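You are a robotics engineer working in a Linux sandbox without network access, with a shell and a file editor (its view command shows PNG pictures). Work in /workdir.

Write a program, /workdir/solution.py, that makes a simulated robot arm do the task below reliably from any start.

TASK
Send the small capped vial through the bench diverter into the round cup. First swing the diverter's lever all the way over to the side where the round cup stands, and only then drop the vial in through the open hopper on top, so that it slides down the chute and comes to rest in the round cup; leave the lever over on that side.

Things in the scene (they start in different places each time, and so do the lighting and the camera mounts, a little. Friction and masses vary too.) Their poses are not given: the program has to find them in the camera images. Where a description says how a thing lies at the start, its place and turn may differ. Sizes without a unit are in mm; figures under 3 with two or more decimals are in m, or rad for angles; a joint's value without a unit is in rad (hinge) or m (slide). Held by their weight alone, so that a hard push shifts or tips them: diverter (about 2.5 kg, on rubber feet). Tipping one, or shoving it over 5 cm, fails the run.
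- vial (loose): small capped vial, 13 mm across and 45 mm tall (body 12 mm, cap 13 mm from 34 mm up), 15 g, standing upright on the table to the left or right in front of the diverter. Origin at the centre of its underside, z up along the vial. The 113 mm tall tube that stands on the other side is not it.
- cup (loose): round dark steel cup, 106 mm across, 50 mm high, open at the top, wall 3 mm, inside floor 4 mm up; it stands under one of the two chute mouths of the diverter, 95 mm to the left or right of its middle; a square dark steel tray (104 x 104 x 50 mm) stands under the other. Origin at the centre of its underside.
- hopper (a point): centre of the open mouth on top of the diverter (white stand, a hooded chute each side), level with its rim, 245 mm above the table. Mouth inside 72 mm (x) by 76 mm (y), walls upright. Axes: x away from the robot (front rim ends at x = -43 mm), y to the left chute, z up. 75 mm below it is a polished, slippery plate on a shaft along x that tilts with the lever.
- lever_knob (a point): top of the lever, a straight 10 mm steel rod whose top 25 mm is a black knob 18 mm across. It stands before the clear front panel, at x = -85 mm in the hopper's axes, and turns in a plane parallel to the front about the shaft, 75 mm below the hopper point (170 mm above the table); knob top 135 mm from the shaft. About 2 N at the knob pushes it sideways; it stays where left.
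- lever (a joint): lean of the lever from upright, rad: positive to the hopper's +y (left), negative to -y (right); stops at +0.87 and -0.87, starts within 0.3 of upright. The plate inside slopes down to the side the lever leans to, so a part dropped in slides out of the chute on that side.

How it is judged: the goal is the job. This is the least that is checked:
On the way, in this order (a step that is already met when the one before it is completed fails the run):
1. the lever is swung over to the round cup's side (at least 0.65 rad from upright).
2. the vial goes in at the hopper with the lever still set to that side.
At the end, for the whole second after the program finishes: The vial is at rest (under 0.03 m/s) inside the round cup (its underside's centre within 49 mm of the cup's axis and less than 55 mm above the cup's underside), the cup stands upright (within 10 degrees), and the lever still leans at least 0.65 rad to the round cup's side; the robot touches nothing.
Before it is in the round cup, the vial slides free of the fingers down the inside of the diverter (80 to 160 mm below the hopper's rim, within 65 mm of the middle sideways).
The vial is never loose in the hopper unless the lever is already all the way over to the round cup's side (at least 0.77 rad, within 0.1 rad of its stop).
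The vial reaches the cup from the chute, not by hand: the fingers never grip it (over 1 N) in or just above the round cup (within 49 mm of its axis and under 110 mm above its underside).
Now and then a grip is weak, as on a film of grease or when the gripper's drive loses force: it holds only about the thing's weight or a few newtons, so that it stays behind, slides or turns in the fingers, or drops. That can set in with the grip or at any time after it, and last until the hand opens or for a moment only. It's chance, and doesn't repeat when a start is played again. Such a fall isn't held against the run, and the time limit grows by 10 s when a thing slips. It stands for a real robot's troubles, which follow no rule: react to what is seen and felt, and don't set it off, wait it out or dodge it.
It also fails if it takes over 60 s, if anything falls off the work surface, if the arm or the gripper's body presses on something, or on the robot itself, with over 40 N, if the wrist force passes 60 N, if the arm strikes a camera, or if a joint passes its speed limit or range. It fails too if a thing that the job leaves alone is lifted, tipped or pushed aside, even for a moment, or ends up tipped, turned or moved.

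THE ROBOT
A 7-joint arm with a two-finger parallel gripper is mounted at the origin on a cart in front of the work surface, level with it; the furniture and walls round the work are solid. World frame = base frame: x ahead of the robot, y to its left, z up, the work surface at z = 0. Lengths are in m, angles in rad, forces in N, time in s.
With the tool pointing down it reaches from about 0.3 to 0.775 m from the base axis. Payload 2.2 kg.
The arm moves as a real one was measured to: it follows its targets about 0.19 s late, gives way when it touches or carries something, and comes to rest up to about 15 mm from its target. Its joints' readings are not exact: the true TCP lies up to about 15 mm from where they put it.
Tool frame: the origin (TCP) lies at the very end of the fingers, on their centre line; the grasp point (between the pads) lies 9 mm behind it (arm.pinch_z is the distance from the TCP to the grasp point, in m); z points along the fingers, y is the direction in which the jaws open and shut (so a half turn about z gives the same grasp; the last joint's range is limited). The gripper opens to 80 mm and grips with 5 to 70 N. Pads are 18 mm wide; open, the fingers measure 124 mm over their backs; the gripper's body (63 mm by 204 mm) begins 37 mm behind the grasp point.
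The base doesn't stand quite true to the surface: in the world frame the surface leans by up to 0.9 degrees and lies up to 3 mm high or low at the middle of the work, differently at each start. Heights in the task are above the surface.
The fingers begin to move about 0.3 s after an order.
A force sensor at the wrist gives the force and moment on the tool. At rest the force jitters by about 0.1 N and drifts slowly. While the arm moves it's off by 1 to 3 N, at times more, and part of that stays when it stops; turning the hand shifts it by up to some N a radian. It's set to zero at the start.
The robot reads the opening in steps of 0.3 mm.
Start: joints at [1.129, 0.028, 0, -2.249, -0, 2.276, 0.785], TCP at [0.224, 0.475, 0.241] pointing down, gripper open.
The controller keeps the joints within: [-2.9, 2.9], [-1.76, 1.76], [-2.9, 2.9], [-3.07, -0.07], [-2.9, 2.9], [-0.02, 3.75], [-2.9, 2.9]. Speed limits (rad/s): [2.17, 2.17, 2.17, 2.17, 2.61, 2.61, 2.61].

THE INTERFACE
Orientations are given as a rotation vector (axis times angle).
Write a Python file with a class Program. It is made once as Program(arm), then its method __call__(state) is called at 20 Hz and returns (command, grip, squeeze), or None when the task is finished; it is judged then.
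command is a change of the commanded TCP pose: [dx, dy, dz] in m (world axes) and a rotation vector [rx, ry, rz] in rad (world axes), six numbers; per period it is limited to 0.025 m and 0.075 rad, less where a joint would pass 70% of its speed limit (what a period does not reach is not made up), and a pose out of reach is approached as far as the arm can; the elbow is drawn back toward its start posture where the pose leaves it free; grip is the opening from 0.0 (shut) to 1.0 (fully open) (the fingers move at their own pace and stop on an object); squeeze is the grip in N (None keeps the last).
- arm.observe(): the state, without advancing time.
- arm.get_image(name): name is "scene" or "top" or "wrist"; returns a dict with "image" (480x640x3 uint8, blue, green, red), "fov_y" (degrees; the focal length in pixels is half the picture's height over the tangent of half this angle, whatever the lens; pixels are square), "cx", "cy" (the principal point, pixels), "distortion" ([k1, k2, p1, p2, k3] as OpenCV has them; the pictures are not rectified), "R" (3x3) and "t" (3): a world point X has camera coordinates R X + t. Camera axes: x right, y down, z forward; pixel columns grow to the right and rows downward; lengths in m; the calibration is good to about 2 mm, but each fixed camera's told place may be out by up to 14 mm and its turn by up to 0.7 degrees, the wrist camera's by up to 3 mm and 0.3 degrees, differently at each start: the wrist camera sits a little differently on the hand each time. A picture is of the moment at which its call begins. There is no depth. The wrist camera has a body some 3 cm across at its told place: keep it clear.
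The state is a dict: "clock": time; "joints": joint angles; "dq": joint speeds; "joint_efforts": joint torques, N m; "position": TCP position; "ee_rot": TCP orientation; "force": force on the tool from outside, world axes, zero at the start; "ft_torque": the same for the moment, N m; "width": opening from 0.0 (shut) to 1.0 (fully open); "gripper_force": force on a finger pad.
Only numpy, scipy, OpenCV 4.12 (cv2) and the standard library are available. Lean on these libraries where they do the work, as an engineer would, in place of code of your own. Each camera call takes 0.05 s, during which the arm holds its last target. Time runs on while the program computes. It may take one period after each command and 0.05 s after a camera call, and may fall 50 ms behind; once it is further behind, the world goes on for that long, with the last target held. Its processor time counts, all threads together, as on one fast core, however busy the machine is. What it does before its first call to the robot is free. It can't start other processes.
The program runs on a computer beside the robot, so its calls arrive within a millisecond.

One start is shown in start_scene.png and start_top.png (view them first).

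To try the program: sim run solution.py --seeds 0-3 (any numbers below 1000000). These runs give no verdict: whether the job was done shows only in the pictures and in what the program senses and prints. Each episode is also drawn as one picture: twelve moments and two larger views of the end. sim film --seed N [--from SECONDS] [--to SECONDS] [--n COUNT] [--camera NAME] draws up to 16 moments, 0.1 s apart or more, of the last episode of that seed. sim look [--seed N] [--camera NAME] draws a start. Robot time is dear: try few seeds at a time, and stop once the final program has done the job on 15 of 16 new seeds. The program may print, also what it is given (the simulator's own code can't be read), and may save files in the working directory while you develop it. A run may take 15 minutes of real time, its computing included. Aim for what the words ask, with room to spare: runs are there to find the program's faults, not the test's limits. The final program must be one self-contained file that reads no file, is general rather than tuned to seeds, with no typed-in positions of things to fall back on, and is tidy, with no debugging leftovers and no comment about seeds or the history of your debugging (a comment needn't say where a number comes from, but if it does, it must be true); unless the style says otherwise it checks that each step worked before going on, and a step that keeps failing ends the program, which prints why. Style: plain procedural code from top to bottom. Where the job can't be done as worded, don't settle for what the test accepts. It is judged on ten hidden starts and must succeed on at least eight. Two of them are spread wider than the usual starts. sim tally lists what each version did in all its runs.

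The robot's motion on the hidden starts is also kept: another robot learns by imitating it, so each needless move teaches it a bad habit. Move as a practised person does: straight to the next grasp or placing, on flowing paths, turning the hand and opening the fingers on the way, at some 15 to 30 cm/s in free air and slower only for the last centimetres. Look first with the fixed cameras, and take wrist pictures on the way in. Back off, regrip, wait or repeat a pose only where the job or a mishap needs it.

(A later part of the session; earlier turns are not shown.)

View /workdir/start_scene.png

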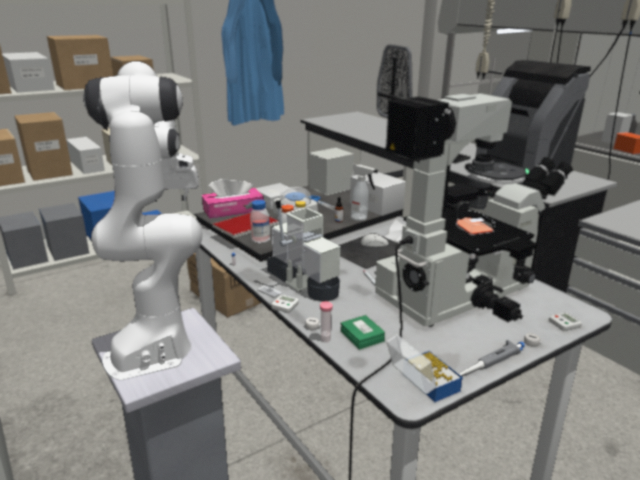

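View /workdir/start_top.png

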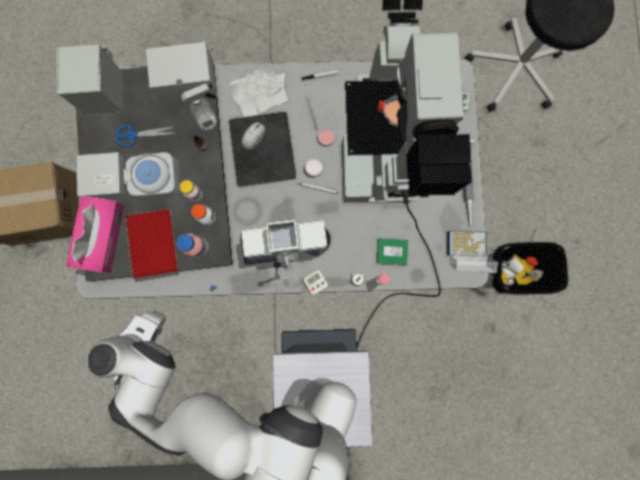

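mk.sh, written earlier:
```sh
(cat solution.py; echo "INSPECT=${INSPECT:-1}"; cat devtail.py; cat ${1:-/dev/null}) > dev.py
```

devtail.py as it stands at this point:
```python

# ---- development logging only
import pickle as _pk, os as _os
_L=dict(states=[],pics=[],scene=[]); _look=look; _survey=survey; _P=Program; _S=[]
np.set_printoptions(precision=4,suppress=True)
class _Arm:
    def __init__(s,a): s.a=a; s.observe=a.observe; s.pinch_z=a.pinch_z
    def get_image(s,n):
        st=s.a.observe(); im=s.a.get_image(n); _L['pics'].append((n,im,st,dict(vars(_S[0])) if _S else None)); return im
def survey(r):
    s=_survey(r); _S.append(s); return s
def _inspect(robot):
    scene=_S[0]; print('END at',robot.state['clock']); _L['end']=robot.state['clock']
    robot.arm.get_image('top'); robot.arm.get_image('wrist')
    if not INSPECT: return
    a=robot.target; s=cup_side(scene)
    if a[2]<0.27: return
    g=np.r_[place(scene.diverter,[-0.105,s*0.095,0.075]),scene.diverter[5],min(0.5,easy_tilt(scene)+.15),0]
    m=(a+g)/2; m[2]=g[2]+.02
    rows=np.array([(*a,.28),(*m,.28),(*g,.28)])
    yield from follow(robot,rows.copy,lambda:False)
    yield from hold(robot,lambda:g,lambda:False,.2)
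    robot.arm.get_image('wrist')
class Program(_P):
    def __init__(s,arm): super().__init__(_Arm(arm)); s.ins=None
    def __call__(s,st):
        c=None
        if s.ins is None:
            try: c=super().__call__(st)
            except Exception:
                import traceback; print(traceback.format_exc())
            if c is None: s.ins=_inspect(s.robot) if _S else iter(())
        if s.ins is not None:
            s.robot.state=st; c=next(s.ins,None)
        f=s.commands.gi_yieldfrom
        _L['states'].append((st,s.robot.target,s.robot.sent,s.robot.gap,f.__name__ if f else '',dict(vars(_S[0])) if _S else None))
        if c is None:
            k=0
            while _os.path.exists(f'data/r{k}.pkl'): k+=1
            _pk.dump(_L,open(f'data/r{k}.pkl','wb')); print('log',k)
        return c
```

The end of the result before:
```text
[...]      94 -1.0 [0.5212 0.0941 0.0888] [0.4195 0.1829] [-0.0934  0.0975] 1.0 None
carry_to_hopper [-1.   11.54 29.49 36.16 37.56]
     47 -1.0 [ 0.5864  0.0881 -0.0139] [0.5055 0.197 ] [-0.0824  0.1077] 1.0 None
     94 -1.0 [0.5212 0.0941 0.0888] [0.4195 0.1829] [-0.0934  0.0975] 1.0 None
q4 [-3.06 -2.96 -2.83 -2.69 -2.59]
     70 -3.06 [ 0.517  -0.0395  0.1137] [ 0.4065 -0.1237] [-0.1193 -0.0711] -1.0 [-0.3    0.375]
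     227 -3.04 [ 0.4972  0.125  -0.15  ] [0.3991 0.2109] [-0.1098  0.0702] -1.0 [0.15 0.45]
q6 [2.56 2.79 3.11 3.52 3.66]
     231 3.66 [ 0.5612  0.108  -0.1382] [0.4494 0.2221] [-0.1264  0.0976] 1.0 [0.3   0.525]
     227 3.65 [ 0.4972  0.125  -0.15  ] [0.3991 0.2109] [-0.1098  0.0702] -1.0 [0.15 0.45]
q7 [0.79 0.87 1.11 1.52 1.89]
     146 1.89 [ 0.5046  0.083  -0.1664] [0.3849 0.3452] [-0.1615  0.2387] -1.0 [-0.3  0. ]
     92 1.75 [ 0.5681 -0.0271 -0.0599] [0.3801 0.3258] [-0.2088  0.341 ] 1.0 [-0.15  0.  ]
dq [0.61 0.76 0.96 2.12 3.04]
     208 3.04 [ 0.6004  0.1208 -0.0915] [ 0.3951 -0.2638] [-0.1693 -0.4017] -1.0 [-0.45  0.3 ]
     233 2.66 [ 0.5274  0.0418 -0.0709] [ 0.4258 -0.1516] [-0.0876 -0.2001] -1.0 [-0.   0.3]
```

```bash
cd /workdir; sh mk.sh; sim run dev.py --seeds 3; cat > show.py <<'E'
import sys,pickle,numpy as np,cv2,solution as S
from types import SimpleNamespace as NS
np.set_printoptions(precision=3,suppress=True,linewidth=200)
def load(k): return pickle.load(open(f'data/r{k}.pkl','rb'))
def pic(im): return S.look(NS(arm=NS(get_image=lambda n:im)),'')
if __name__=='__main__':
    L=load(sys.argv[1])
    if len(sys.argv)>2:
      for st,tg,sent,gap,ph,sc in L['states'][::int(sys.argv[2])]:
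        h=S.hand_pose(st);print(f"{st['clock']:.2f} {ph[:6]}",(S.unplace(sc['diverter'],h[:3])*1000).round(0),((h-tg)[:3]*1000).round(1),(h-tg)[3:],'trim',((sent-tg)[:3]*1000).round(0),'F',st['force'].round(1),round(st['width']*80,1),round(st['gripper_force'],1),st['joints'].round(2))
    I=[]
    for n,im,st,sc in L['pics']:
        i=im['image'].copy();cv2.putText(i,f"{st['clock']:.2f}",(5,25),0,.8,(0,255,255),2);I.append(cv2.resize(i,(480,360),interpolation=cv2.INTER_AREA))
        if sc: print(round(st['clock'],2),sc['diverter'],round(sc['lean'],2),round(sc['cup'],1),sc['cap'])
    while len(I)%4:I.append(I[0]*0)
    cv2.imwrite('a.png',np.vstack([np.hstack(I[i:i+4]) for i in range(0,len(I),4)]))
E
python3 show.py 0 2
```

View /workdir/a.png

```text
seed 3: ran (13.88 s, 0.08 s of it while the program computed)
  peaks (forces smoothed over 0.04 s; joint_speed as a share of its limit): {'wrist_N': 2.58, 'joint_speed': 0.53}
  printed:
    GRASP [0.3  0.45] 5.407102108001709
    LEAN 0.8600000000000017 1.9695868
    CAP (array([0.4776, 0.1943, 0.0428]), np.float64(0.6082106224771051)) 0.19443284896616664
    CAP (array([0.4769, 0.1982, 0.0405]), np.float64(0.4860564167746068)) 0.16049530413913426
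    CAP (array([0.4769, 0.1993, 0.0372]), np.float64(0.4992543350484922)) 0.11687752877849428
    CAP (array([0.4761, 0.1982, 0.0368]), np.float64(0.2139822027433732)) 0.06590403641837972
    CAP (array([0.4755, 0.1977, 0.038 ]), np.float64(0.2044783102363662)) 0.020468431364968148
    END at 11.3333
    log 0
seed 3 drawn, picture: /workdir/pics/film_4_3.png
1 run
0.00 swing_ [-363.  396.   -3.] [-2.7  4.9 -2. ] [ 0.012 -0.004 -0.   ] trim [0. 0. 0.] F [0. 0. 0.] 80.0 0.0 [ 1.13  0.03 -0.   -2.25  0.    2.28  0.79]
0.23 swing_ [-363.  396.   -3.] [-8.1 14.7 -6.1] [ 0.034 -0.012 -0.   ] trim [-0.  0.  0.] F [-0.3  0.1 -0.1] 80.0 0.0 [ 1.13  0.03 -0.   -2.25 -0.    2.28  0.79]
0.33 swing_ [-361.  395.   -3.] [-11.2  23.2  -9.8] [ 0.052 -0.02  -0.   ] trim [-0. -0.  0.] F [-0.8  0.6 -0. ] 80.0 0.0 [ 1.13  0.03 -0.01 -2.25 -0.    2.28  0.79]
0.43 swing_ [-355.  390.   -1.] [-14.3  34.8 -15. ] [ 0.076 -0.033 -0.   ] trim [-1. -0.  0.] F [-0.5  0.8 -0.7] 80.0 0.0 [ 1.12  0.02 -0.01 -2.25  0.    2.28  0.79]
0.53 swing_ [-348.  382.    1.] [-18.8  48.3 -20.7] [ 0.107 -0.048 -0.   ] trim [-2. -1.  1.] F [-0.3  0.3 -0.4] 73.9 0.0 [ 1.11  0.   -0.02 -2.27 -0.    2.28  0.79]
0.63 swing_ [-339.  369.    6.] [-22.6  58.5 -24.4] [ 0.129 -0.061  0.001] trim [-4. -1.  1.] F [-0.4  0.9  0.1] 64.4 0.0 [ 1.1  -0.03 -0.04 -2.29  0.    2.28  0.79]
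0.73 swing_ [-328.  350.   14.] [-24.  63. -25.] [ 0.138 -0.069  0.004] trim [-6. -2.  2.] F [-0.3  1.1 -0.8] 54.6 0.0 [ 1.08 -0.07 -0.05 -2.33 -0.    2.28  0.8 ]
0.83 swing_ [-316.  327.   24.] [-23.8  63.6 -23. ] [ 0.14  -0.071  0.006] trim [-8. -1.  2.] F [ 0.2  1.6 -1.2] 44.5 0.0 [ 1.05 -0.13 -0.07 -2.37 -0.    2.28  0.81]
0.93 swing_ [-304.  302.   35.] [-23.9  62.1 -20.3] [ 0.142 -0.069  0.007] trim [-10.  -1.   1.] F [ 0.2 -0.3  0. ] 34.7 0.0 [ 1.02 -0.19 -0.09 -2.41 -0.01  2.28  0.82]
1.03 swing_ [-293.  277.   45.] [-25.4  60.3 -17.9] [ 0.143 -0.066  0.006] trim [-12.  -1.   1.] F [-0.   0.3 -1. ] 24.6 0.0 [ 0.98 -0.26 -0.11 -2.46 -0.03  2.29  0.83]
1.13 swing_ [-284.  252.   53.] [-27.9  58.9 -16.3] [ 0.144 -0.063  0.005] trim [-13.  -0.  -0.] F [ 0.2  0.2 -0.6] 14.8 0.0 [ 0.95 -0.32 -0.12 -2.5  -0.04  2.29  0.84]
1.23 swing_ [-274.  228.   61.] [-30.5  58.  -15.3] [ 0.145 -0.06   0.004] trim [-13.   0.  -0.] F [-0.3  0.2  0.3] 4.8 0.0 [ 0.91 -0.37 -0.14 -2.53 -0.06  2.29  0.85]
1.33 swing_ [-264.  204.   67.] [-32.6  57.4 -14.4] [ 0.146 -0.058  0.004] trim [-13.   1.  -1.] F [-0.  -0.6  0.2] 0.5 0.0 [ 0.87 -0.42 -0.15 -2.56 -0.08  2.3   0.86]
1.43 swing_ [-253.  180.   73.] [-33.9  56.8 -13.1] [ 0.145 -0.055  0.003] trim [-13.   1.  -1.] F [ 0.5 -0.   0.5] 0.5 0.0 [ 0.82 -0.46 -0.16 -2.58 -0.1   2.3   0.87]
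1.53 swing_ [-242.  157.   79.] [-34.7  56.2 -11.4] [ 0.145 -0.052  0.002] trim [-13.   2.  -1.] F [-0.2 -1.1 -0.2] 0.5 0.0 [ 0.78 -0.49 -0.18 -2.6  -0.11  2.31  0.88]
1.63 swing_ [-231.  134.   84.] [-35.1  55.7  -9.2] [ 0.143 -0.05   0.002] trim [-13.   3.  -1.] F [-0.4 -0.8  0.2] 0.5 0.0 [ 0.73 -0.52 -0.19 -2.61 -0.13  2.32  0.88]
1.73 swing_ [-219.  111.   88.] [-35.3  55.2  -6.3] [ 0.142 -0.047  0.002] trim [-12.   4.  -1.] F [ 1.2 -1.   0.8] 0.5 0.0 [ 0.68 -0.53 -0.2  -2.62 -0.14  2.33  0.89]
1.83 swing_ [-208.   88.   92.] [-41.   64.9  -1.7] [ 0.164 -0.053  0.002] trim [-12.   4.  -1.] F [-0.1 -1.4  0.3] 0.5 0.0 [ 0.63 -0.55 -0.21 -2.63 -0.16  2.35  0.89]
1.98 swing_ [-192.   57.   94.] [-35.9  54.1   3.1] [ 0.139 -0.043  0.002] trim [-11.   5.  -1.] F [ 0.3 -0.3 -0.3] 0.5 0.0 [ 0.56 -0.55 -0.23 -2.63 -0.18  2.38  0.89]
2.08 swing_ [-182.   37.   95.] [-36.8  53.3   6.9] [ 0.134 -0.036  0.002] trim [-10.   5.  -1.] F [-0.7  0.3  0.4] 0.5 0.0 [ 0.52 -0.55 -0.24 -2.64 -0.19  2.41  0.9 ]
2.23 swing_ [-171.   -1.   94.] [-39.7  45.4  10.3] [ 0.123 -0.034  0.005] trim [-8.  6. -2.] F [ 0.8 -1.6  0.8] 0.5 0.0 [ 0.46 -0.53 -0.26 -2.64 -0.2   2.46  0.91]
2.33 swing_ [-162.  -18.   91.] [-42.4  42.8  12.7] [ 0.119 -0.033  0.007] trim [-7.  6. -2.] F [0.3 0.3 0.2] 0.5 0.0 [ 0.42 -0.52 -0.27 -2.64 -0.21  2.49  0.91]
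2.43 swing_ [-150.  -35.   88.] [-47.   41.1  20.7] [ 0.112 -0.025  0.009] trim [-5.  6. -2.] F [ 0.  -0.9  0.9] 0.5 0.0 [ 0.39 -0.49 -0.28 -2.64 -0.21  2.54  0.92]
2.58 swing_ [-135.  -57.   78.] [-37.8  19.7  22.4] [ 0.06  -0.008  0.007] trim [-3.  5. -2.] F [-0. -1. -1.] 0.5 0.0 [ 0.34 -0.43 -0.29 -2.63 -0.21  2.6   0.92]
2.68 swing_ [-125.  -67.   71.] [-33.8   7.4  26.4] [0.035 0.002 0.003] trim [-0.  4. -1.] F [ 0.  -1.1 -0.5] 0.5 0.0 [ 0.33 -0.39 -0.29 -2.62 -0.21  2.64  0.92]
2.78 swing_ [-115.  -72.   62.] [-28.3  -2.5  23.5] [ 0.023  0.005 -0.005] trim [ 2.  4. -1.] F [ 0.1 -1.6  0.1] 0.5 0.0 [ 0.32 -0.34 -0.29 -2.6  -0.21  2.68  0.92]
2.88 swing_ [-105.  -72.   51.] [-19.4  -9.7  11.8] [ 0.015  0.003 -0.009] trim [ 3.  2. -1.] F [-0.1 -0.9 -0.4] 0.5 0.0 [ 0.32 -0.29 -0.29 -2.58 -0.2   2.71  0.92]
2.98 swing_ [-97. -71.  41.] [-10.9 -18.3  -0.3] [ 0.007 -0.002 -0.013] trim [ 5.  2. -1.] F [ 0.4 -0.9 -1.1] 0.5 0.0 [ 0.32 -0.25 -0.29 -2.57 -0.19  2.73  0.92]
3.08 swing_ [-91. -66.  37.] [ -4.6 -24.2  -6.9] [ 0.004 -0.008 -0.015] trim [ 5.  1. -0.] F [-0.5 -0.8 -1.4] 0.5 0.0 [ 0.32 -0.22 -0.28 -2.55 -0.17  2.74  0.92]
3.18 swing_ [-87. -58.  38.] [ -0.  -26.9  -7.4] [ 0.003 -0.007 -0.015] trim [ 6.  1. -0.] F [-1.4 -2.   0.3] 0.5 1.0 [ 0.32 -0.2  -0.26 -2.53 -0.15  2.74  0.93]
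3.28 swing_ [-85. -49.  40.] [  2.  -29.1  -5.3] [ 0.002 -0.002 -0.012] trim [ 6.  1. -0.] F [-1.3 -2.3  0.2] 0.5 0.9 [ 0.32 -0.2  -0.24 -2.53 -0.14  2.74  0.94]
3.38 swing_ [-84. -40.  42.] [  2.7 -30.9  -2.9] [ 0.001  0.001 -0.01 ] trim [ 5.  1. -0.] F [-1.6 -2.5  0.1] 0.5 0.9 [ 0.32 -0.2  -0.23 -2.53 -0.12  2.74  0.94]
3.48 swing_ [-84. -30.  44.] [  2.8 -31.8  -0.2] [ 0.     0.004 -0.008] trim [5. 2. 0.] F [-0.6 -1.9  0.2] 0.5 0.8 [ 0.32 -0.2  -0.21 -2.52 -0.11  2.74  0.95]
3.58 swing_ [-84. -19.  45.] [  2.5 -32.1   2.9] [-0.     0.006 -0.006] trim [5. 2. 0.] F [-0.  -1.8 -0.6] 0.5 0.7 [ 0.32 -0.2  -0.19 -2.52 -0.1   2.74  0.96]
3.68 swing_ [-84.  -9.  45.] [  2.4 -31.9   6. ] [-0.001  0.005 -0.005] trim [4. 3. 0.] F [ 0.9 -2.3  0.3] 0.5 0.8 [ 0.32 -0.2  -0.17 -2.52 -0.09  2.74  0.98]
3.78 swing_ [-84.   2.  44.] [  2.3 -31.2   9.1] [-0.002  0.004 -0.005] trim [4. 3. 0.] F [ 1.5 -2.3  0.5] 0.5 0.8 [ 0.33 -0.19 -0.15 -2.51 -0.08  2.74  0.99]
3.88 swing_ [-85.  13.  43.] [  2.1 -30.2  12.2] [-0.002  0.    -0.004] trim [4. 4. 0.] F [ 1.4 -1.8  0.3] 0.5 0.8 [ 0.33 -0.18 -0.14 -2.51 -0.06  2.74  1.  ]
3.98 swing_ [-85.  24.  40.] [  2.  -28.8  15.1] [-0.002 -0.002 -0.003] trim [ 4.  4. -0.] F [ 1.4 -2.4  0.8] 0.5 0.7 [ 0.34 -0.17 -0.12 -2.5  -0.05  2.74  1.01]
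4.08 swing_ [-85.  35.  36.] [  1.9 -26.6  17.3] [-0.001 -0.001 -0.002] trim [ 3.  5. -1.] F [ 1.  -1.7  1.2] 0.5 0.7 [ 0.34 -0.15 -0.11 -2.5  -0.04  2.75  1.03]
4.18 swing_ [-85.  45.  31.] [  1.6 -22.5  17.3] [-0.001  0.    -0.002] trim [ 3.  5. -1.] F [ 1.5 -1.3  0.5] 0.5 0.7 [ 0.35 -0.14 -0.1  -2.5  -0.04  2.77  1.04]
4.28 swing_ [-85.  55.  25.] [  1.2 -16.6  14.7] [ 0.     0.001 -0.001] trim [ 3.  5. -1.] F [ 0.9 -1.2  1.3] 0.5 0.7 [ 0.36 -0.12 -0.08 -2.5  -0.03  2.79  1.05]
4.38 swing_ [-85.  62.  19.] [ 0.8 -9.7  9.6] [ 0.001  0.    -0.001] trim [ 3.  6. -1.] F [ 0.5 -1.3  1.3] 0.5 0.7 [ 0.36 -0.1  -0.07 -2.5  -0.02  2.8   1.06]
4.48 swing_ [-85.  68.  15.] [ 0.8 -4.3  5. ] [ 0.001 -0.001 -0.001] trim [ 3.  6. -2.] F [ 0.6 -0.3  1.7] 0.5 0.7 [ 0.36 -0.09 -0.07 -2.5  -0.02  2.81  1.06]
4.58 reach_ [-85.  71.  12.] [ 1.4 -1.1  1.5] [ 0.001 -0.002 -0.   ] trim [ 2.  6. -2.] F [ 0.1 -0.4  1.8] 0.5 0.7 [ 0.36 -0.08 -0.06 -2.49 -0.01  2.82  1.07]
4.68 reach_ [-85.  72.  11.] [ 6.3  2.8 -4.8] [ 0.001 -0.003 -0.   ] trim [ 2.  6. -3.] F [ 0.3 -0.4  1.6] 0.5 0.7 [ 0.36 -0.08 -0.06 -2.49 -0.01  2.82  1.07]
4.78 reach_ [-85.  72.  11.] [ 20.4   6.5 -11.1] [ 0.001 -0.003  0.   ] trim [ 2.  7. -3.] F [ 0.2 -0.9  1.4] 0.5 0.6 [ 0.36 -0.08 -0.06 -2.49 -0.01  2.82  1.07]
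4.88 reach_ [-85.  72.  12.] [ 43.3   8.6 -13. ] [ 0.    -0.002  0.   ] trim [ 1.  6. -3.] F [ 0.5 -0.4 -0. ] 0.5 0.1 [ 0.36 -0.08 -0.06 -2.49 -0.01  2.82  1.07]
4.98 reach_ [-90.  72.  13.] [58.8  8.7 -9.8] [-0.005 -0.002  0.001] trim [ 0.  6. -2.] F [ 1.1 -0.2 -0.6] 0.5 0.0 [ 0.36 -0.1  -0.06 -2.51 -0.01  2.82  1.07]
5.08 reach_ [-103.   72.   14.] [62.2  7.8  0.8] [-0.025 -0.007  0.002] trim [-2.  4. -0.] F [ 1.4 -1.   0. ] 0.5 0.0 [ 0.36 -0.13 -0.05 -2.55 -0.01  2.82  1.08]
5.18 reach_ [-122.   68.   12.] [63.8  3.6 31.9] [-0.084 -0.02   0.003] trim [-2.  3.  4.] F [ 0.1 -0.6  0.3] 0.5 0.0 [ 0.36 -0.19 -0.04 -2.6  -0.01  2.82  1.09]
5.33 reach_ [-153.   68.    6.] [41.7 -2.1 51.2] [-0.121 -0.03   0.003] trim [-5.  2.  3.] F [ 0.2 -0.4  1.1] 0.5 0.0 [ 0.37 -0.26 -0.03 -2.7  -0.01  2.84  1.09]
5.43 reach_ [-170.   70.   -6.] [29.4 -5.6 65. ] [-0.146 -0.02   0.003] trim [-6.  1.  5.] F [ 0.3 -0.3  2.1] 0.5 0.0 [ 0.38 -0.28 -0.03 -2.77 -0.01  2.91  1.07]
5.58 reach_ [-196.   74.  -39.] [ -1.2 -10.7  70.1] [-0.137 -0.005  0.004] trim [-5.  0.  5.] F [-0.8 -0.4 -1. ] 2.5 0.0 [ 0.41 -0.25 -0.03 -2.87 -0.01  3.07  1.03]
5.68 reach_ [-207.   76.  -59.] [-22.9 -13.3  69.2] [-0.116 -0.002  0.003] trim [-4.  0.  5.] F [-1.6 -0.6  0.1] 11.3 0.0 [ 0.42 -0.2  -0.03 -2.91 -0.01  3.15  1.01]
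5.83 reach_ [-206.   82.  -86.] [-44.5 -15.2  64.7] [-0.066  0.009  0.003] trim [-2.  0.  2.] F [-0.6 -0.4 -0.6] 25.9 0.0 [ 0.43 -0.08 -0.04 -2.9  -0.03  3.28  0.98]
5.93 reach_ [-199.   84. -103.] [-48.9 -16.   60.7] [-0.05   0.004  0.003] trim [-1.  1. -2.] F [-0.9  0.   0.1] 34.2 0.0 [ 0.44  0.   -0.04 -2.87 -0.05  3.33  0.97]
6.08 reach_ [-177.   92. -127.] [-38.9 -12.9  56.7] [-0.034 -0.001  0.001] trim [ 1.  2. -7.] F [ 0.4 -0.4 -0.8] 36.0 0.0 [ 0.44  0.14 -0.05 -2.79 -0.05  3.37  0.97]
6.18 reach_ [-164.   96. -143.] [-29.6 -10.3  51.4] [-0.027 -0.005 -0.001] trim [  3.   3. -10.] F [ 0.7 -0.9  0.3] 36.0 0.0 [ 0.44  0.22 -0.05 -2.73 -0.06  3.39  0.96]
6.33 reach_ [-148.  102. -169.] [-17.9  -5.9  37.3] [-0.016 -0.008 -0.002] trim [  4.   3. -12.] F [ 0.2  0.1 -1.1] 36.0 0.0 [ 0.44  0.34 -0.05 -2.65 -0.06  3.43  0.95]
6.43 reach_ [-142.  104. -185.] [-13.9  -4.4  27.2] [-0.012 -0.011 -0.003] trim [  6.   3. -13.] F [ 0.4 -0.4 -0.8] 36.0 0.0 [ 0.44  0.4  -0.05 -2.62 -0.06  3.46  0.95]
6.58 reach_ [-135.  107. -204.] [-9.3 -2.8 14.2] [-0.006 -0.012 -0.004] trim [  7.   3. -13.] F [ 0.   0.1 -0.3] 36.0 0.0 [ 0.44  0.47 -0.05 -2.57 -0.06  3.48  0.95]
6.68 reach_ [-132.  108. -212.] [-5.8 -1.9  6.7] [-0.004 -0.012 -0.004] trim [  7.   3. -13.] F [-0.3  0.2 -0.4] 36.0 0.0 [ 0.44  0.5  -0.05 -2.55 -0.06  3.49  0.94]
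6.78 grip_v [-129.  109. -218.] [-2.3 -1.   1.1] [-0.003 -0.01  -0.004] trim [  7.   4. -13.] F [ 0.4 -0.3 -0.6] 36.0 0.0 [ 0.43  0.53 -0.05 -2.53 -0.06  3.5   0.94]
6.88 grip_v [-126.  109. -221.] [ 0.1 -0.8 -1.7] [-0.002 -0.008 -0.004] trim [  7.   4. -13.] F [ 0.  -0.3 -0.7] 36.0 0.0 [ 0.43  0.54 -0.05 -2.52 -0.06  3.51  0.94]
6.98 grip_v [-125.  109. -222.] [ 1.5 -0.9 -2.5] [-0.001 -0.006 -0.004] trim [  7.   4. -12.] F [ 0.  -0.1 -0.4] 36.0 0.0 [ 0.43  0.54 -0.05 -2.52 -0.06  3.51  0.94]
7.08 grip_v [-124.  109. -221.] [ 2.  -0.8 -2.3] [-0.    -0.004 -0.004] trim [  7.   4. -12.] F [-0.  -0.5 -0.1] 36.0 0.0 [ 0.43  0.54 -0.05 -2.52 -0.06  3.51  0.94]
7.18 grip_v [-124.  109. -221.] [ 2.1 -0.5 -2.1] [ 0.001 -0.003 -0.003] trim [  6.   4. -12.] F [-0.  -0.3 -0.2] 29.9 0.0 [ 0.43  0.54 -0.05 -2.52 -0.06  3.51  0.93]
7.28 grip_v [-124.  109. -221.] [ 2.  -0.1 -1.9] [ 0.002 -0.002 -0.002] trim [  6.   4. -12.] F [ 0.  -0.7 -0. ] 20.4 0.0 [ 0.43  0.54 -0.04 -2.52 -0.06  3.51  0.93]
7.38 carry_ [-124.  110. -221.] [ 2.6  0.5 -3.1] [ 0.002 -0.001 -0.001] trim [  5.   4. -11.] F [-0.2 -0.4 -0.3] 12.1 20.0 [ 0.42  0.54 -0.04 -2.52 -0.06  3.51  0.93]
7.48 carry_ [-124.  110. -221.] [ 5.7  1.9 -9.9] [ 0.003 -0.001 -0.   ] trim [  5.   4. -11.] F [-0.3 -0.6 -0.4] 12.1 20.0 [ 0.42  0.54 -0.04 -2.52 -0.06  3.51  0.93]
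7.58 carry_ [-124.  110. -221.] [ 13.2   4.7 -23.7] [ 0.003 -0.     0.   ] trim [  5.   4. -10.] F [-0.  -0.6 -0.5] 12.1 20.0 [ 0.42  0.54 -0.04 -2.52 -0.06  3.51  0.93]
7.68 carry_ [-124.  110. -220.] [ 25.5   8.5 -41.9] [0.003 0.002 0.001] trim [  4.   4. -10.] F [ 0.1 -0.2 -0.9] 12.1 20.0 [ 0.42  0.54 -0.04 -2.52 -0.06  3.51  0.93]
7.78 carry_ [-126.  110. -213.] [ 39.   12.1 -56.8] [0.003 0.006 0.002] trim [ 3.  3. -8.] F [ 0.3 -0.6 -1.5] 12.1 20.0 [ 0.42  0.52 -0.03 -2.54 -0.06  3.51  0.93]
7.88 carry_ [-132.  108. -199.] [ 46.8  14.4 -60.8] [0.005 0.016 0.003] trim [ 1.  3. -7.] F [ 0.7 -0.6 -0.6] 12.1 20.0 [ 0.42  0.47 -0.03 -2.58 -0.06  3.51  0.93]
7.98 carry_ [-143.  106. -180.] [ 44.5  17.7 -63.9] [0.021 0.027 0.005] trim [-1.  1. -6.] F [-0.3 -0.3 -0.4] 12.1 20.0 [ 0.42  0.4  -0.03 -2.63 -0.06  3.51  0.93]
8.08 carry_ [-156.  103. -158.] [ 32.8  21.2 -69.9] [0.049 0.025 0.006] trim [-3.  0. -5.] F [ 0.2  0.1 -0.5] 12.1 20.0 [ 0.42  0.3  -0.02 -2.7  -0.06  3.47  0.93]
8.18 carry_ [-168.   98. -135.] [ 18.6  23.6 -74. ] [0.076 0.014 0.007] trim [-5. -1. -4.] F [-0.9 -1.2 -0.9] 12.1 20.0 [ 0.41  0.19 -0.02 -2.75 -0.07  3.41  0.94]
8.28 carry_ [-173.   90. -109.] [  7.8  22.5 -74.5] [0.096 0.003 0.005] trim [-7. -1. -3.] F [-1.   0.6 -0.2] 12.1 20.0 [ 0.42  0.08 -0.06 -2.78 -0.13  3.32  0.99]
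8.38 carry_ [-173.   78.  -81.] [  0.7  17.9 -72.4] [ 0.099 -0.004 -0.001] trim [-10.  -1.  -3.] F [-0.6 -1.3  0.7] 12.1 20.0 [ 0.44 -0.04 -0.11 -2.8  -0.16  3.21  1.02]
8.48 carry_ [-171.   68.  -52.] [ -7.7  16.  -68.1] [ 0.099 -0.006 -0.003] trim [-13.   0.  -4.] F [ 0.9 -0.5  0.2] 12.1 20.0 [ 0.45 -0.14 -0.13 -2.81 -0.16  3.11  1.04]
8.58 carry_ [-171.   60.  -24.] [-20.8  16.3 -62.9] [ 0.1   -0.005 -0.003] trim [-14.   1.  -4.] F [ 0.3 -0.6  0.1] 12.1 20.0 [ 0.45 -0.24 -0.14 -2.8  -0.16  3.01  1.05]
8.68 carry_ [-170.   54.    3.] [-37.2  18.  -55.3] [ 0.097 -0.001 -0.001] trim [-14.   1.  -5.] F [-0.3 -0.3  0.3] 12.1 20.0 [ 0.45 -0.32 -0.15 -2.79 -0.16  2.92  1.06]
8.78 carry_ [-164.   47.   28.] [-53.2  18.3 -43.1] [ 0.087  0.005 -0.   ] trim [-12.   1.  -6.] F [-1.4 -0.   0. ] 12.1 20.0 [ 0.44 -0.38 -0.16 -2.76 -0.16  2.84  1.08]
8.88 carry_ [-153.   39.   51.] [-77.1  18.4 -26.4] [0.069 0.014 0.001] trim [-12.   1.  -7.] F [-0.8 -1.1  0.1] 12.1 20.0 [ 0.43 -0.4  -0.17 -2.72 -0.15  2.78  1.08]
9.03 carry_ [-129.   26.   76.] [-75.8  10.8   0.7] [0.025 0.025 0.004] trim [-8.  2. -8.] F [-0.   0.1  0.2] 12.1 20.0 [ 0.41 -0.38 -0.18 -2.64 -0.14  2.73  1.08]
9.13 carry_ [-111.   20.   83.] [-76.8   8.7  14.3] [0.007 0.03  0.007] trim [-5.  3. -9.] F [-0.6 -0.6 -0.1] 12.1 20.0 [ 0.41 -0.34 -0.19 -2.58 -0.13  2.72  1.07]
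9.23 carry_ [-88.  16.  85.] [-76.    8.6  29.9] [-0.002  0.028  0.009] trim [ -2.   3. -10.] F [-0.1 -0.3  0.3] 12.1 20.0 [ 0.41 -0.28 -0.21 -2.51 -0.11  2.72  1.04]
9.38 carry_ [-55.  10.  74.] [-51.6   6.2  31.3] [-0.008  0.01   0.004] trim [  1.   3. -11.] F [-0.1 -0.6  0.1] 12.1 20.0 [ 0.4  -0.16 -0.22 -2.42 -0.07  2.72  1.  ]
9.48 carry_ [-38.   8.  61.] [-38.9   5.6  30.1] [-0.009 -0.008  0.001] trim [  4.   3. -10.] F [ 0.4 -1.   0.7] 12.1 20.0 [ 0.4  -0.09 -0.22 -2.36 -0.04  2.72  0.97]
9.58 carry_ [-22.   6.  47.] [-26.7   4.4  29.9] [-0.009 -0.022 -0.002] trim [ 6.  3. -9.] F [ 0.3 -0.6  0.3] 12.1 20.0 [ 0.39 -0.02 -0.22 -2.32 -0.02  2.73  0.94]
9.73 carry_ [-7.  2. 27.] [-11.    1.6  17.8] [-0.01  -0.027 -0.007] trim [ 8.  3. -8.] F [ 0.7 -0.9 -0.5] 12.1 20.0 [ 0.38  0.05 -0.22 -2.28  0.01  2.76  0.92]
9.83 carry_ [-1.  1. 17.] [-5.1  0.8 11.5] [-0.009 -0.026 -0.008] trim [ 8.  3. -6.] F [ 0.3 -0.7 -0.6] 12.1 20.0 [ 0.38  0.08 -0.22 -2.27  0.02  2.78  0.9 ]
9.93 releas [2. 1. 9.] [-1.8  0.7  3.8] [-0.006 -0.023 -0.008] trim [ 9.  3. -5.] F [-0.2 -0.9 -0.3] 12.1 20.0 [ 0.37  0.11 -0.21 -2.27  0.03  2.8   0.89]
10.03 releas [4. 1. 4.] [-0.   0.7 -1. ] [-0.004 -0.02  -0.007] trim [ 9.  3. -5.] F [-0.   0.1 -1.1] 12.1 20.0 [ 0.36  0.12 -0.2  -2.27  0.04  2.82  0.88]
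10.13 releas [5. 1. 3.] [ 0.9  0.7 -2.3] [-0.003 -0.017 -0.006] trim [ 9.  3. -5.] F [-0.2 -0.3 -0.5] 12.1 20.0 [ 0.35  0.12 -0.19 -2.27  0.05  2.82  0.88]
10.23 releas [5. 1. 4.] [ 1.8  0.6 -1.4] [-0.002 -0.013 -0.005] trim [ 8.  3. -5.] F [-0.  -0.8 -0.3] 12.1 20.0 [ 0.34  0.12 -0.18 -2.27  0.05  2.82  0.88]
10.33 releas [6. 1. 4.] [ 2.5  0.5 -0.7] [-0.002 -0.01  -0.004] trim [ 8.  3. -5.] F [ 0.1 -0.5 -0.3] 18.1 0.0 [ 0.33  0.12 -0.18 -2.27  0.05  2.83  0.87]
10.43 releas [7. 1. 5.] [ 3.   0.4 -1.3] [-0.001 -0.007 -0.003] trim [ 7.  3. -5.] F [-0.4 -0.3 -0.5] 27.2 0.0 [ 0.33  0.12 -0.17 -2.27  0.05  2.83  0.87]
10.53 releas [7. 1. 5.] [ 3.9  0.4 -9. ] [-0.001 -0.005 -0.002] trim [ 7.  3. -5.] F [-0.2 -0.3 -0.1] 29.7 0.0 [ 0.32  0.12 -0.17 -2.27  0.05  2.83  0.87]
10.63 releas [7. 1. 5.] [  7.4   0.4 -24.5] [-0.001 -0.004 -0.002] trim [ 6.  2. -5.] F [-0.5 -0.2 -0.7] 29.9 0.0 [ 0.32  0.12 -0.16 -2.27  0.05  2.83  0.87]
10.73 releas [8. 1. 8.] [ 15.6   0.7 -39.9] [-0.001  0.001 -0.001] trim [ 5.  2. -4.] F [ 0.5 -0.4 -1.7] 29.9 0.0 [ 0.31  0.12 -0.16 -2.26  0.05  2.83  0.87]
10.83 releas [ 9.  2. 17.] [ 23.3   1.6 -42.3] [-0.     0.014  0.002] trim [ 4.  2. -4.] F [-0.2  0.2 -1. ] 29.9 0.0 [ 0.31  0.11 -0.15 -2.26  0.05  2.83  0.87]
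10.93 releas [ 7.  3. 32.] [ 24.1   2.7 -32. ] [0.004 0.02  0.007] trim [ 2.  2. -4.] F [ 0.3 -0.5 -0.3] 29.9 0.0 [ 0.31  0.07 -0.15 -2.26  0.05  2.81  0.87]
11.03 releas [ 3.  3. 50.] [ 19.8   3.3 -15. ] [0.011 0.021 0.011] trim [ 0.  1. -4.] F [-0.2 -0.3  0.4] 29.9 0.0 [ 0.3   0.03 -0.14 -2.26  0.04  2.77  0.87]
11.13 releas [-2.  3. 63.] [14.6  2.8 -1.9] [0.014 0.022 0.014] trim [-2.  0. -5.] F [ 0.2 -0.2  0.6] 29.9 0.0 [ 0.3  -0.   -0.14 -2.27  0.03  2.74  0.88]
11.23 releas [-6.  2. 68.] [9.7 1.8 3.7] [0.014 0.021 0.014] trim [-4.  0. -5.] F [-0.4 -0.6  1. ] 29.9 0.0 [ 0.29 -0.02 -0.14 -2.28  0.02  2.73  0.88]
11.33  [-10.   1.  68.] [6.6 0.2 3. ] [0.013 0.017 0.012] trim [-5.  0. -5.] F [-0.2 -0.4 -0. ] 29.9 0.0 [ 0.29 -0.03 -0.13 -2.29  0.02  2.72  0.89]
11.53  [-14.   1.  64.] [ 8.2 -5.4 -4.3] [0.009 0.005 0.008] trim [-5.  0. -5.] F [-0.4 -0.3 -0.4] 29.9 0.0 [ 0.28 -0.04 -0.12 -2.3   0.01  2.72  0.9 ]
11.63  [-15.   2.  63.] [ 18.2 -15.4  -9.8] [ 0.008 -0.002  0.007] trim [-5. -0. -4.] F [ 0.1 -0.8 -0.3] 29.9 0.0 [ 0.28 -0.04 -0.12 -2.3   0.01  2.72  0.9 ]
11.73  [-17.   6.  65.] [ 32.3 -28.1 -13.7] [ 0.006 -0.011  0.005] trim [-6. -1. -4.] F [ 0.8 -1.  -0.9] 29.9 0.0 [ 0.28 -0.04 -0.11 -2.31  0.    2.72  0.91]
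11.83  [-23.  15.  68.] [ 45.6 -38.8 -12.3] [ 0.004 -0.019  0.004] trim [-6. -2. -4.] F [ 0.9 -1.2 -0.9] 29.9 0.0 [ 0.28 -0.06 -0.09 -2.32 -0.    2.72  0.94]
11.93  [-34.  30.  74.] [ 52.1 -42.3  -5.5] [ 0.002 -0.024  0.004] trim [-6. -3. -4.] F [ 2.1 -0.7  0.1] 29.9 0.0 [ 0.28 -0.09 -0.07 -2.35 -0.01  2.72  0.97]
12.03  [-51.  49.  79.] [ 47.1 -36.1   2.1] [ 0.003 -0.026  0.003] trim [-7. -5. -4.] F [ 0.8 -0.5 -0.2] 29.9 0.0 [ 0.29 -0.14 -0.04 -2.39 -0.01  2.72  1.  ]
12.13  [-71.  68.  80.] [ 33.3 -24.5   5.9] [ 0.006 -0.03  -0.001] trim [-7. -6. -3.] F [0.4 0.6 0.7] 29.9 0.0 [ 0.3  -0.18 -0.01 -2.43 -0.01  2.72  1.04]
12.23  [-89.  81.  80.] [ 16.1 -12.9   5.1] [ 0.008 -0.033 -0.005] trim [-6. -7. -3.] F [-1.   0.1  0.4] 29.9 0.0 [ 0.32 -0.22  0.01 -2.48 -0.01  2.72  1.08]
12.33  [-101.   88.   78.] [ 3.9 -7.   3.2] [ 0.008 -0.03  -0.007] trim [-6. -6. -3.] F [-0.8  0.1 -0.1] 29.9 0.0 [ 0.33 -0.25  0.02 -2.51 -0.01  2.73  1.09]
12.43  [-107.   88.   77.] [-1.7 -6.9  1.8] [ 0.005 -0.025 -0.008] trim [-6. -5. -3.] F [-0.6 -0.4 -0.5] 29.9 0.0 [ 0.33 -0.26  0.02 -2.53 -0.01  2.74  1.1 ]
12.53  [-109.   88.   76.] [-3.3 -7.5  1.2] [ 0.003 -0.019 -0.008] trim [-6. -4. -3.] F [-0.4 -0.4 -0.2] 29.9 0.0 [ 0.33 -0.27  0.02 -2.54 -0.01  2.75  1.1 ]
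1.83 [ 0.6    0.089  0.245 -0.     0.     0.028] -0.28 0.5 [0.471 0.183 0.039]
2.13 [ 0.6    0.089  0.245 -0.     0.     0.028] -0.28 0.5 [0.471 0.183 0.039]
2.43 [ 0.605  0.092  0.249 -0.013 -0.023  0.025] -0.29 2.7 [0.477 0.186 0.043]
5.18 [ 0.604  0.093  0.247 -0.009 -0.02   0.029] 0.87 5.4 [0.475 0.187 0.042]
5.48 [ 0.604  0.097  0.25  -0.014 -0.022  0.032] 0.87 5.4 [0.475 0.191 0.045]
5.73 [ 0.604  0.097  0.25  -0.014 -0.022  0.032] 0.87 5.4 [0.478 0.194 0.043]
5.98 [ 0.604  0.097  0.25  -0.014 -0.022  0.032] 0.87 5.4 [0.477 0.198 0.041]
6.23 [ 0.604  0.097  0.25  -0.014 -0.022  0.032] 0.87 5.4 [0.477 0.199 0.037]
6.48 [ 0.604  0.097  0.25  -0.014 -0.022  0.032] 0.87 5.4 [0.476 0.198 0.037]
8.88 [ 0.604  0.097  0.25  -0.014 -0.022  0.032] 0.87 5.4 [0.475 0.198 0.038]
9.23 [ 0.604  0.096  0.249 -0.01  -0.021  0.031] 0.87 5.4 [0.476 0.197 0.037]
9.58 [ 0.604  0.094  0.248 -0.01  -0.021  0.03 ] 0.87 5.4 [0.475 0.195 0.036]
11.33 [ 0.603  0.093  0.248 -0.011 -0.022  0.033] 0.87 5.4 [0.475 0.194 0.035]
11.38 [ 0.603  0.093  0.248 -0.011 -0.022  0.033] 0.87 5.4 [0.475 0.194 0.035]
12.53 [ 0.603  0.093  0.248 -0.011 -0.022  0.033] 0.87 5.4 [0.475 0.194 0.035]
```

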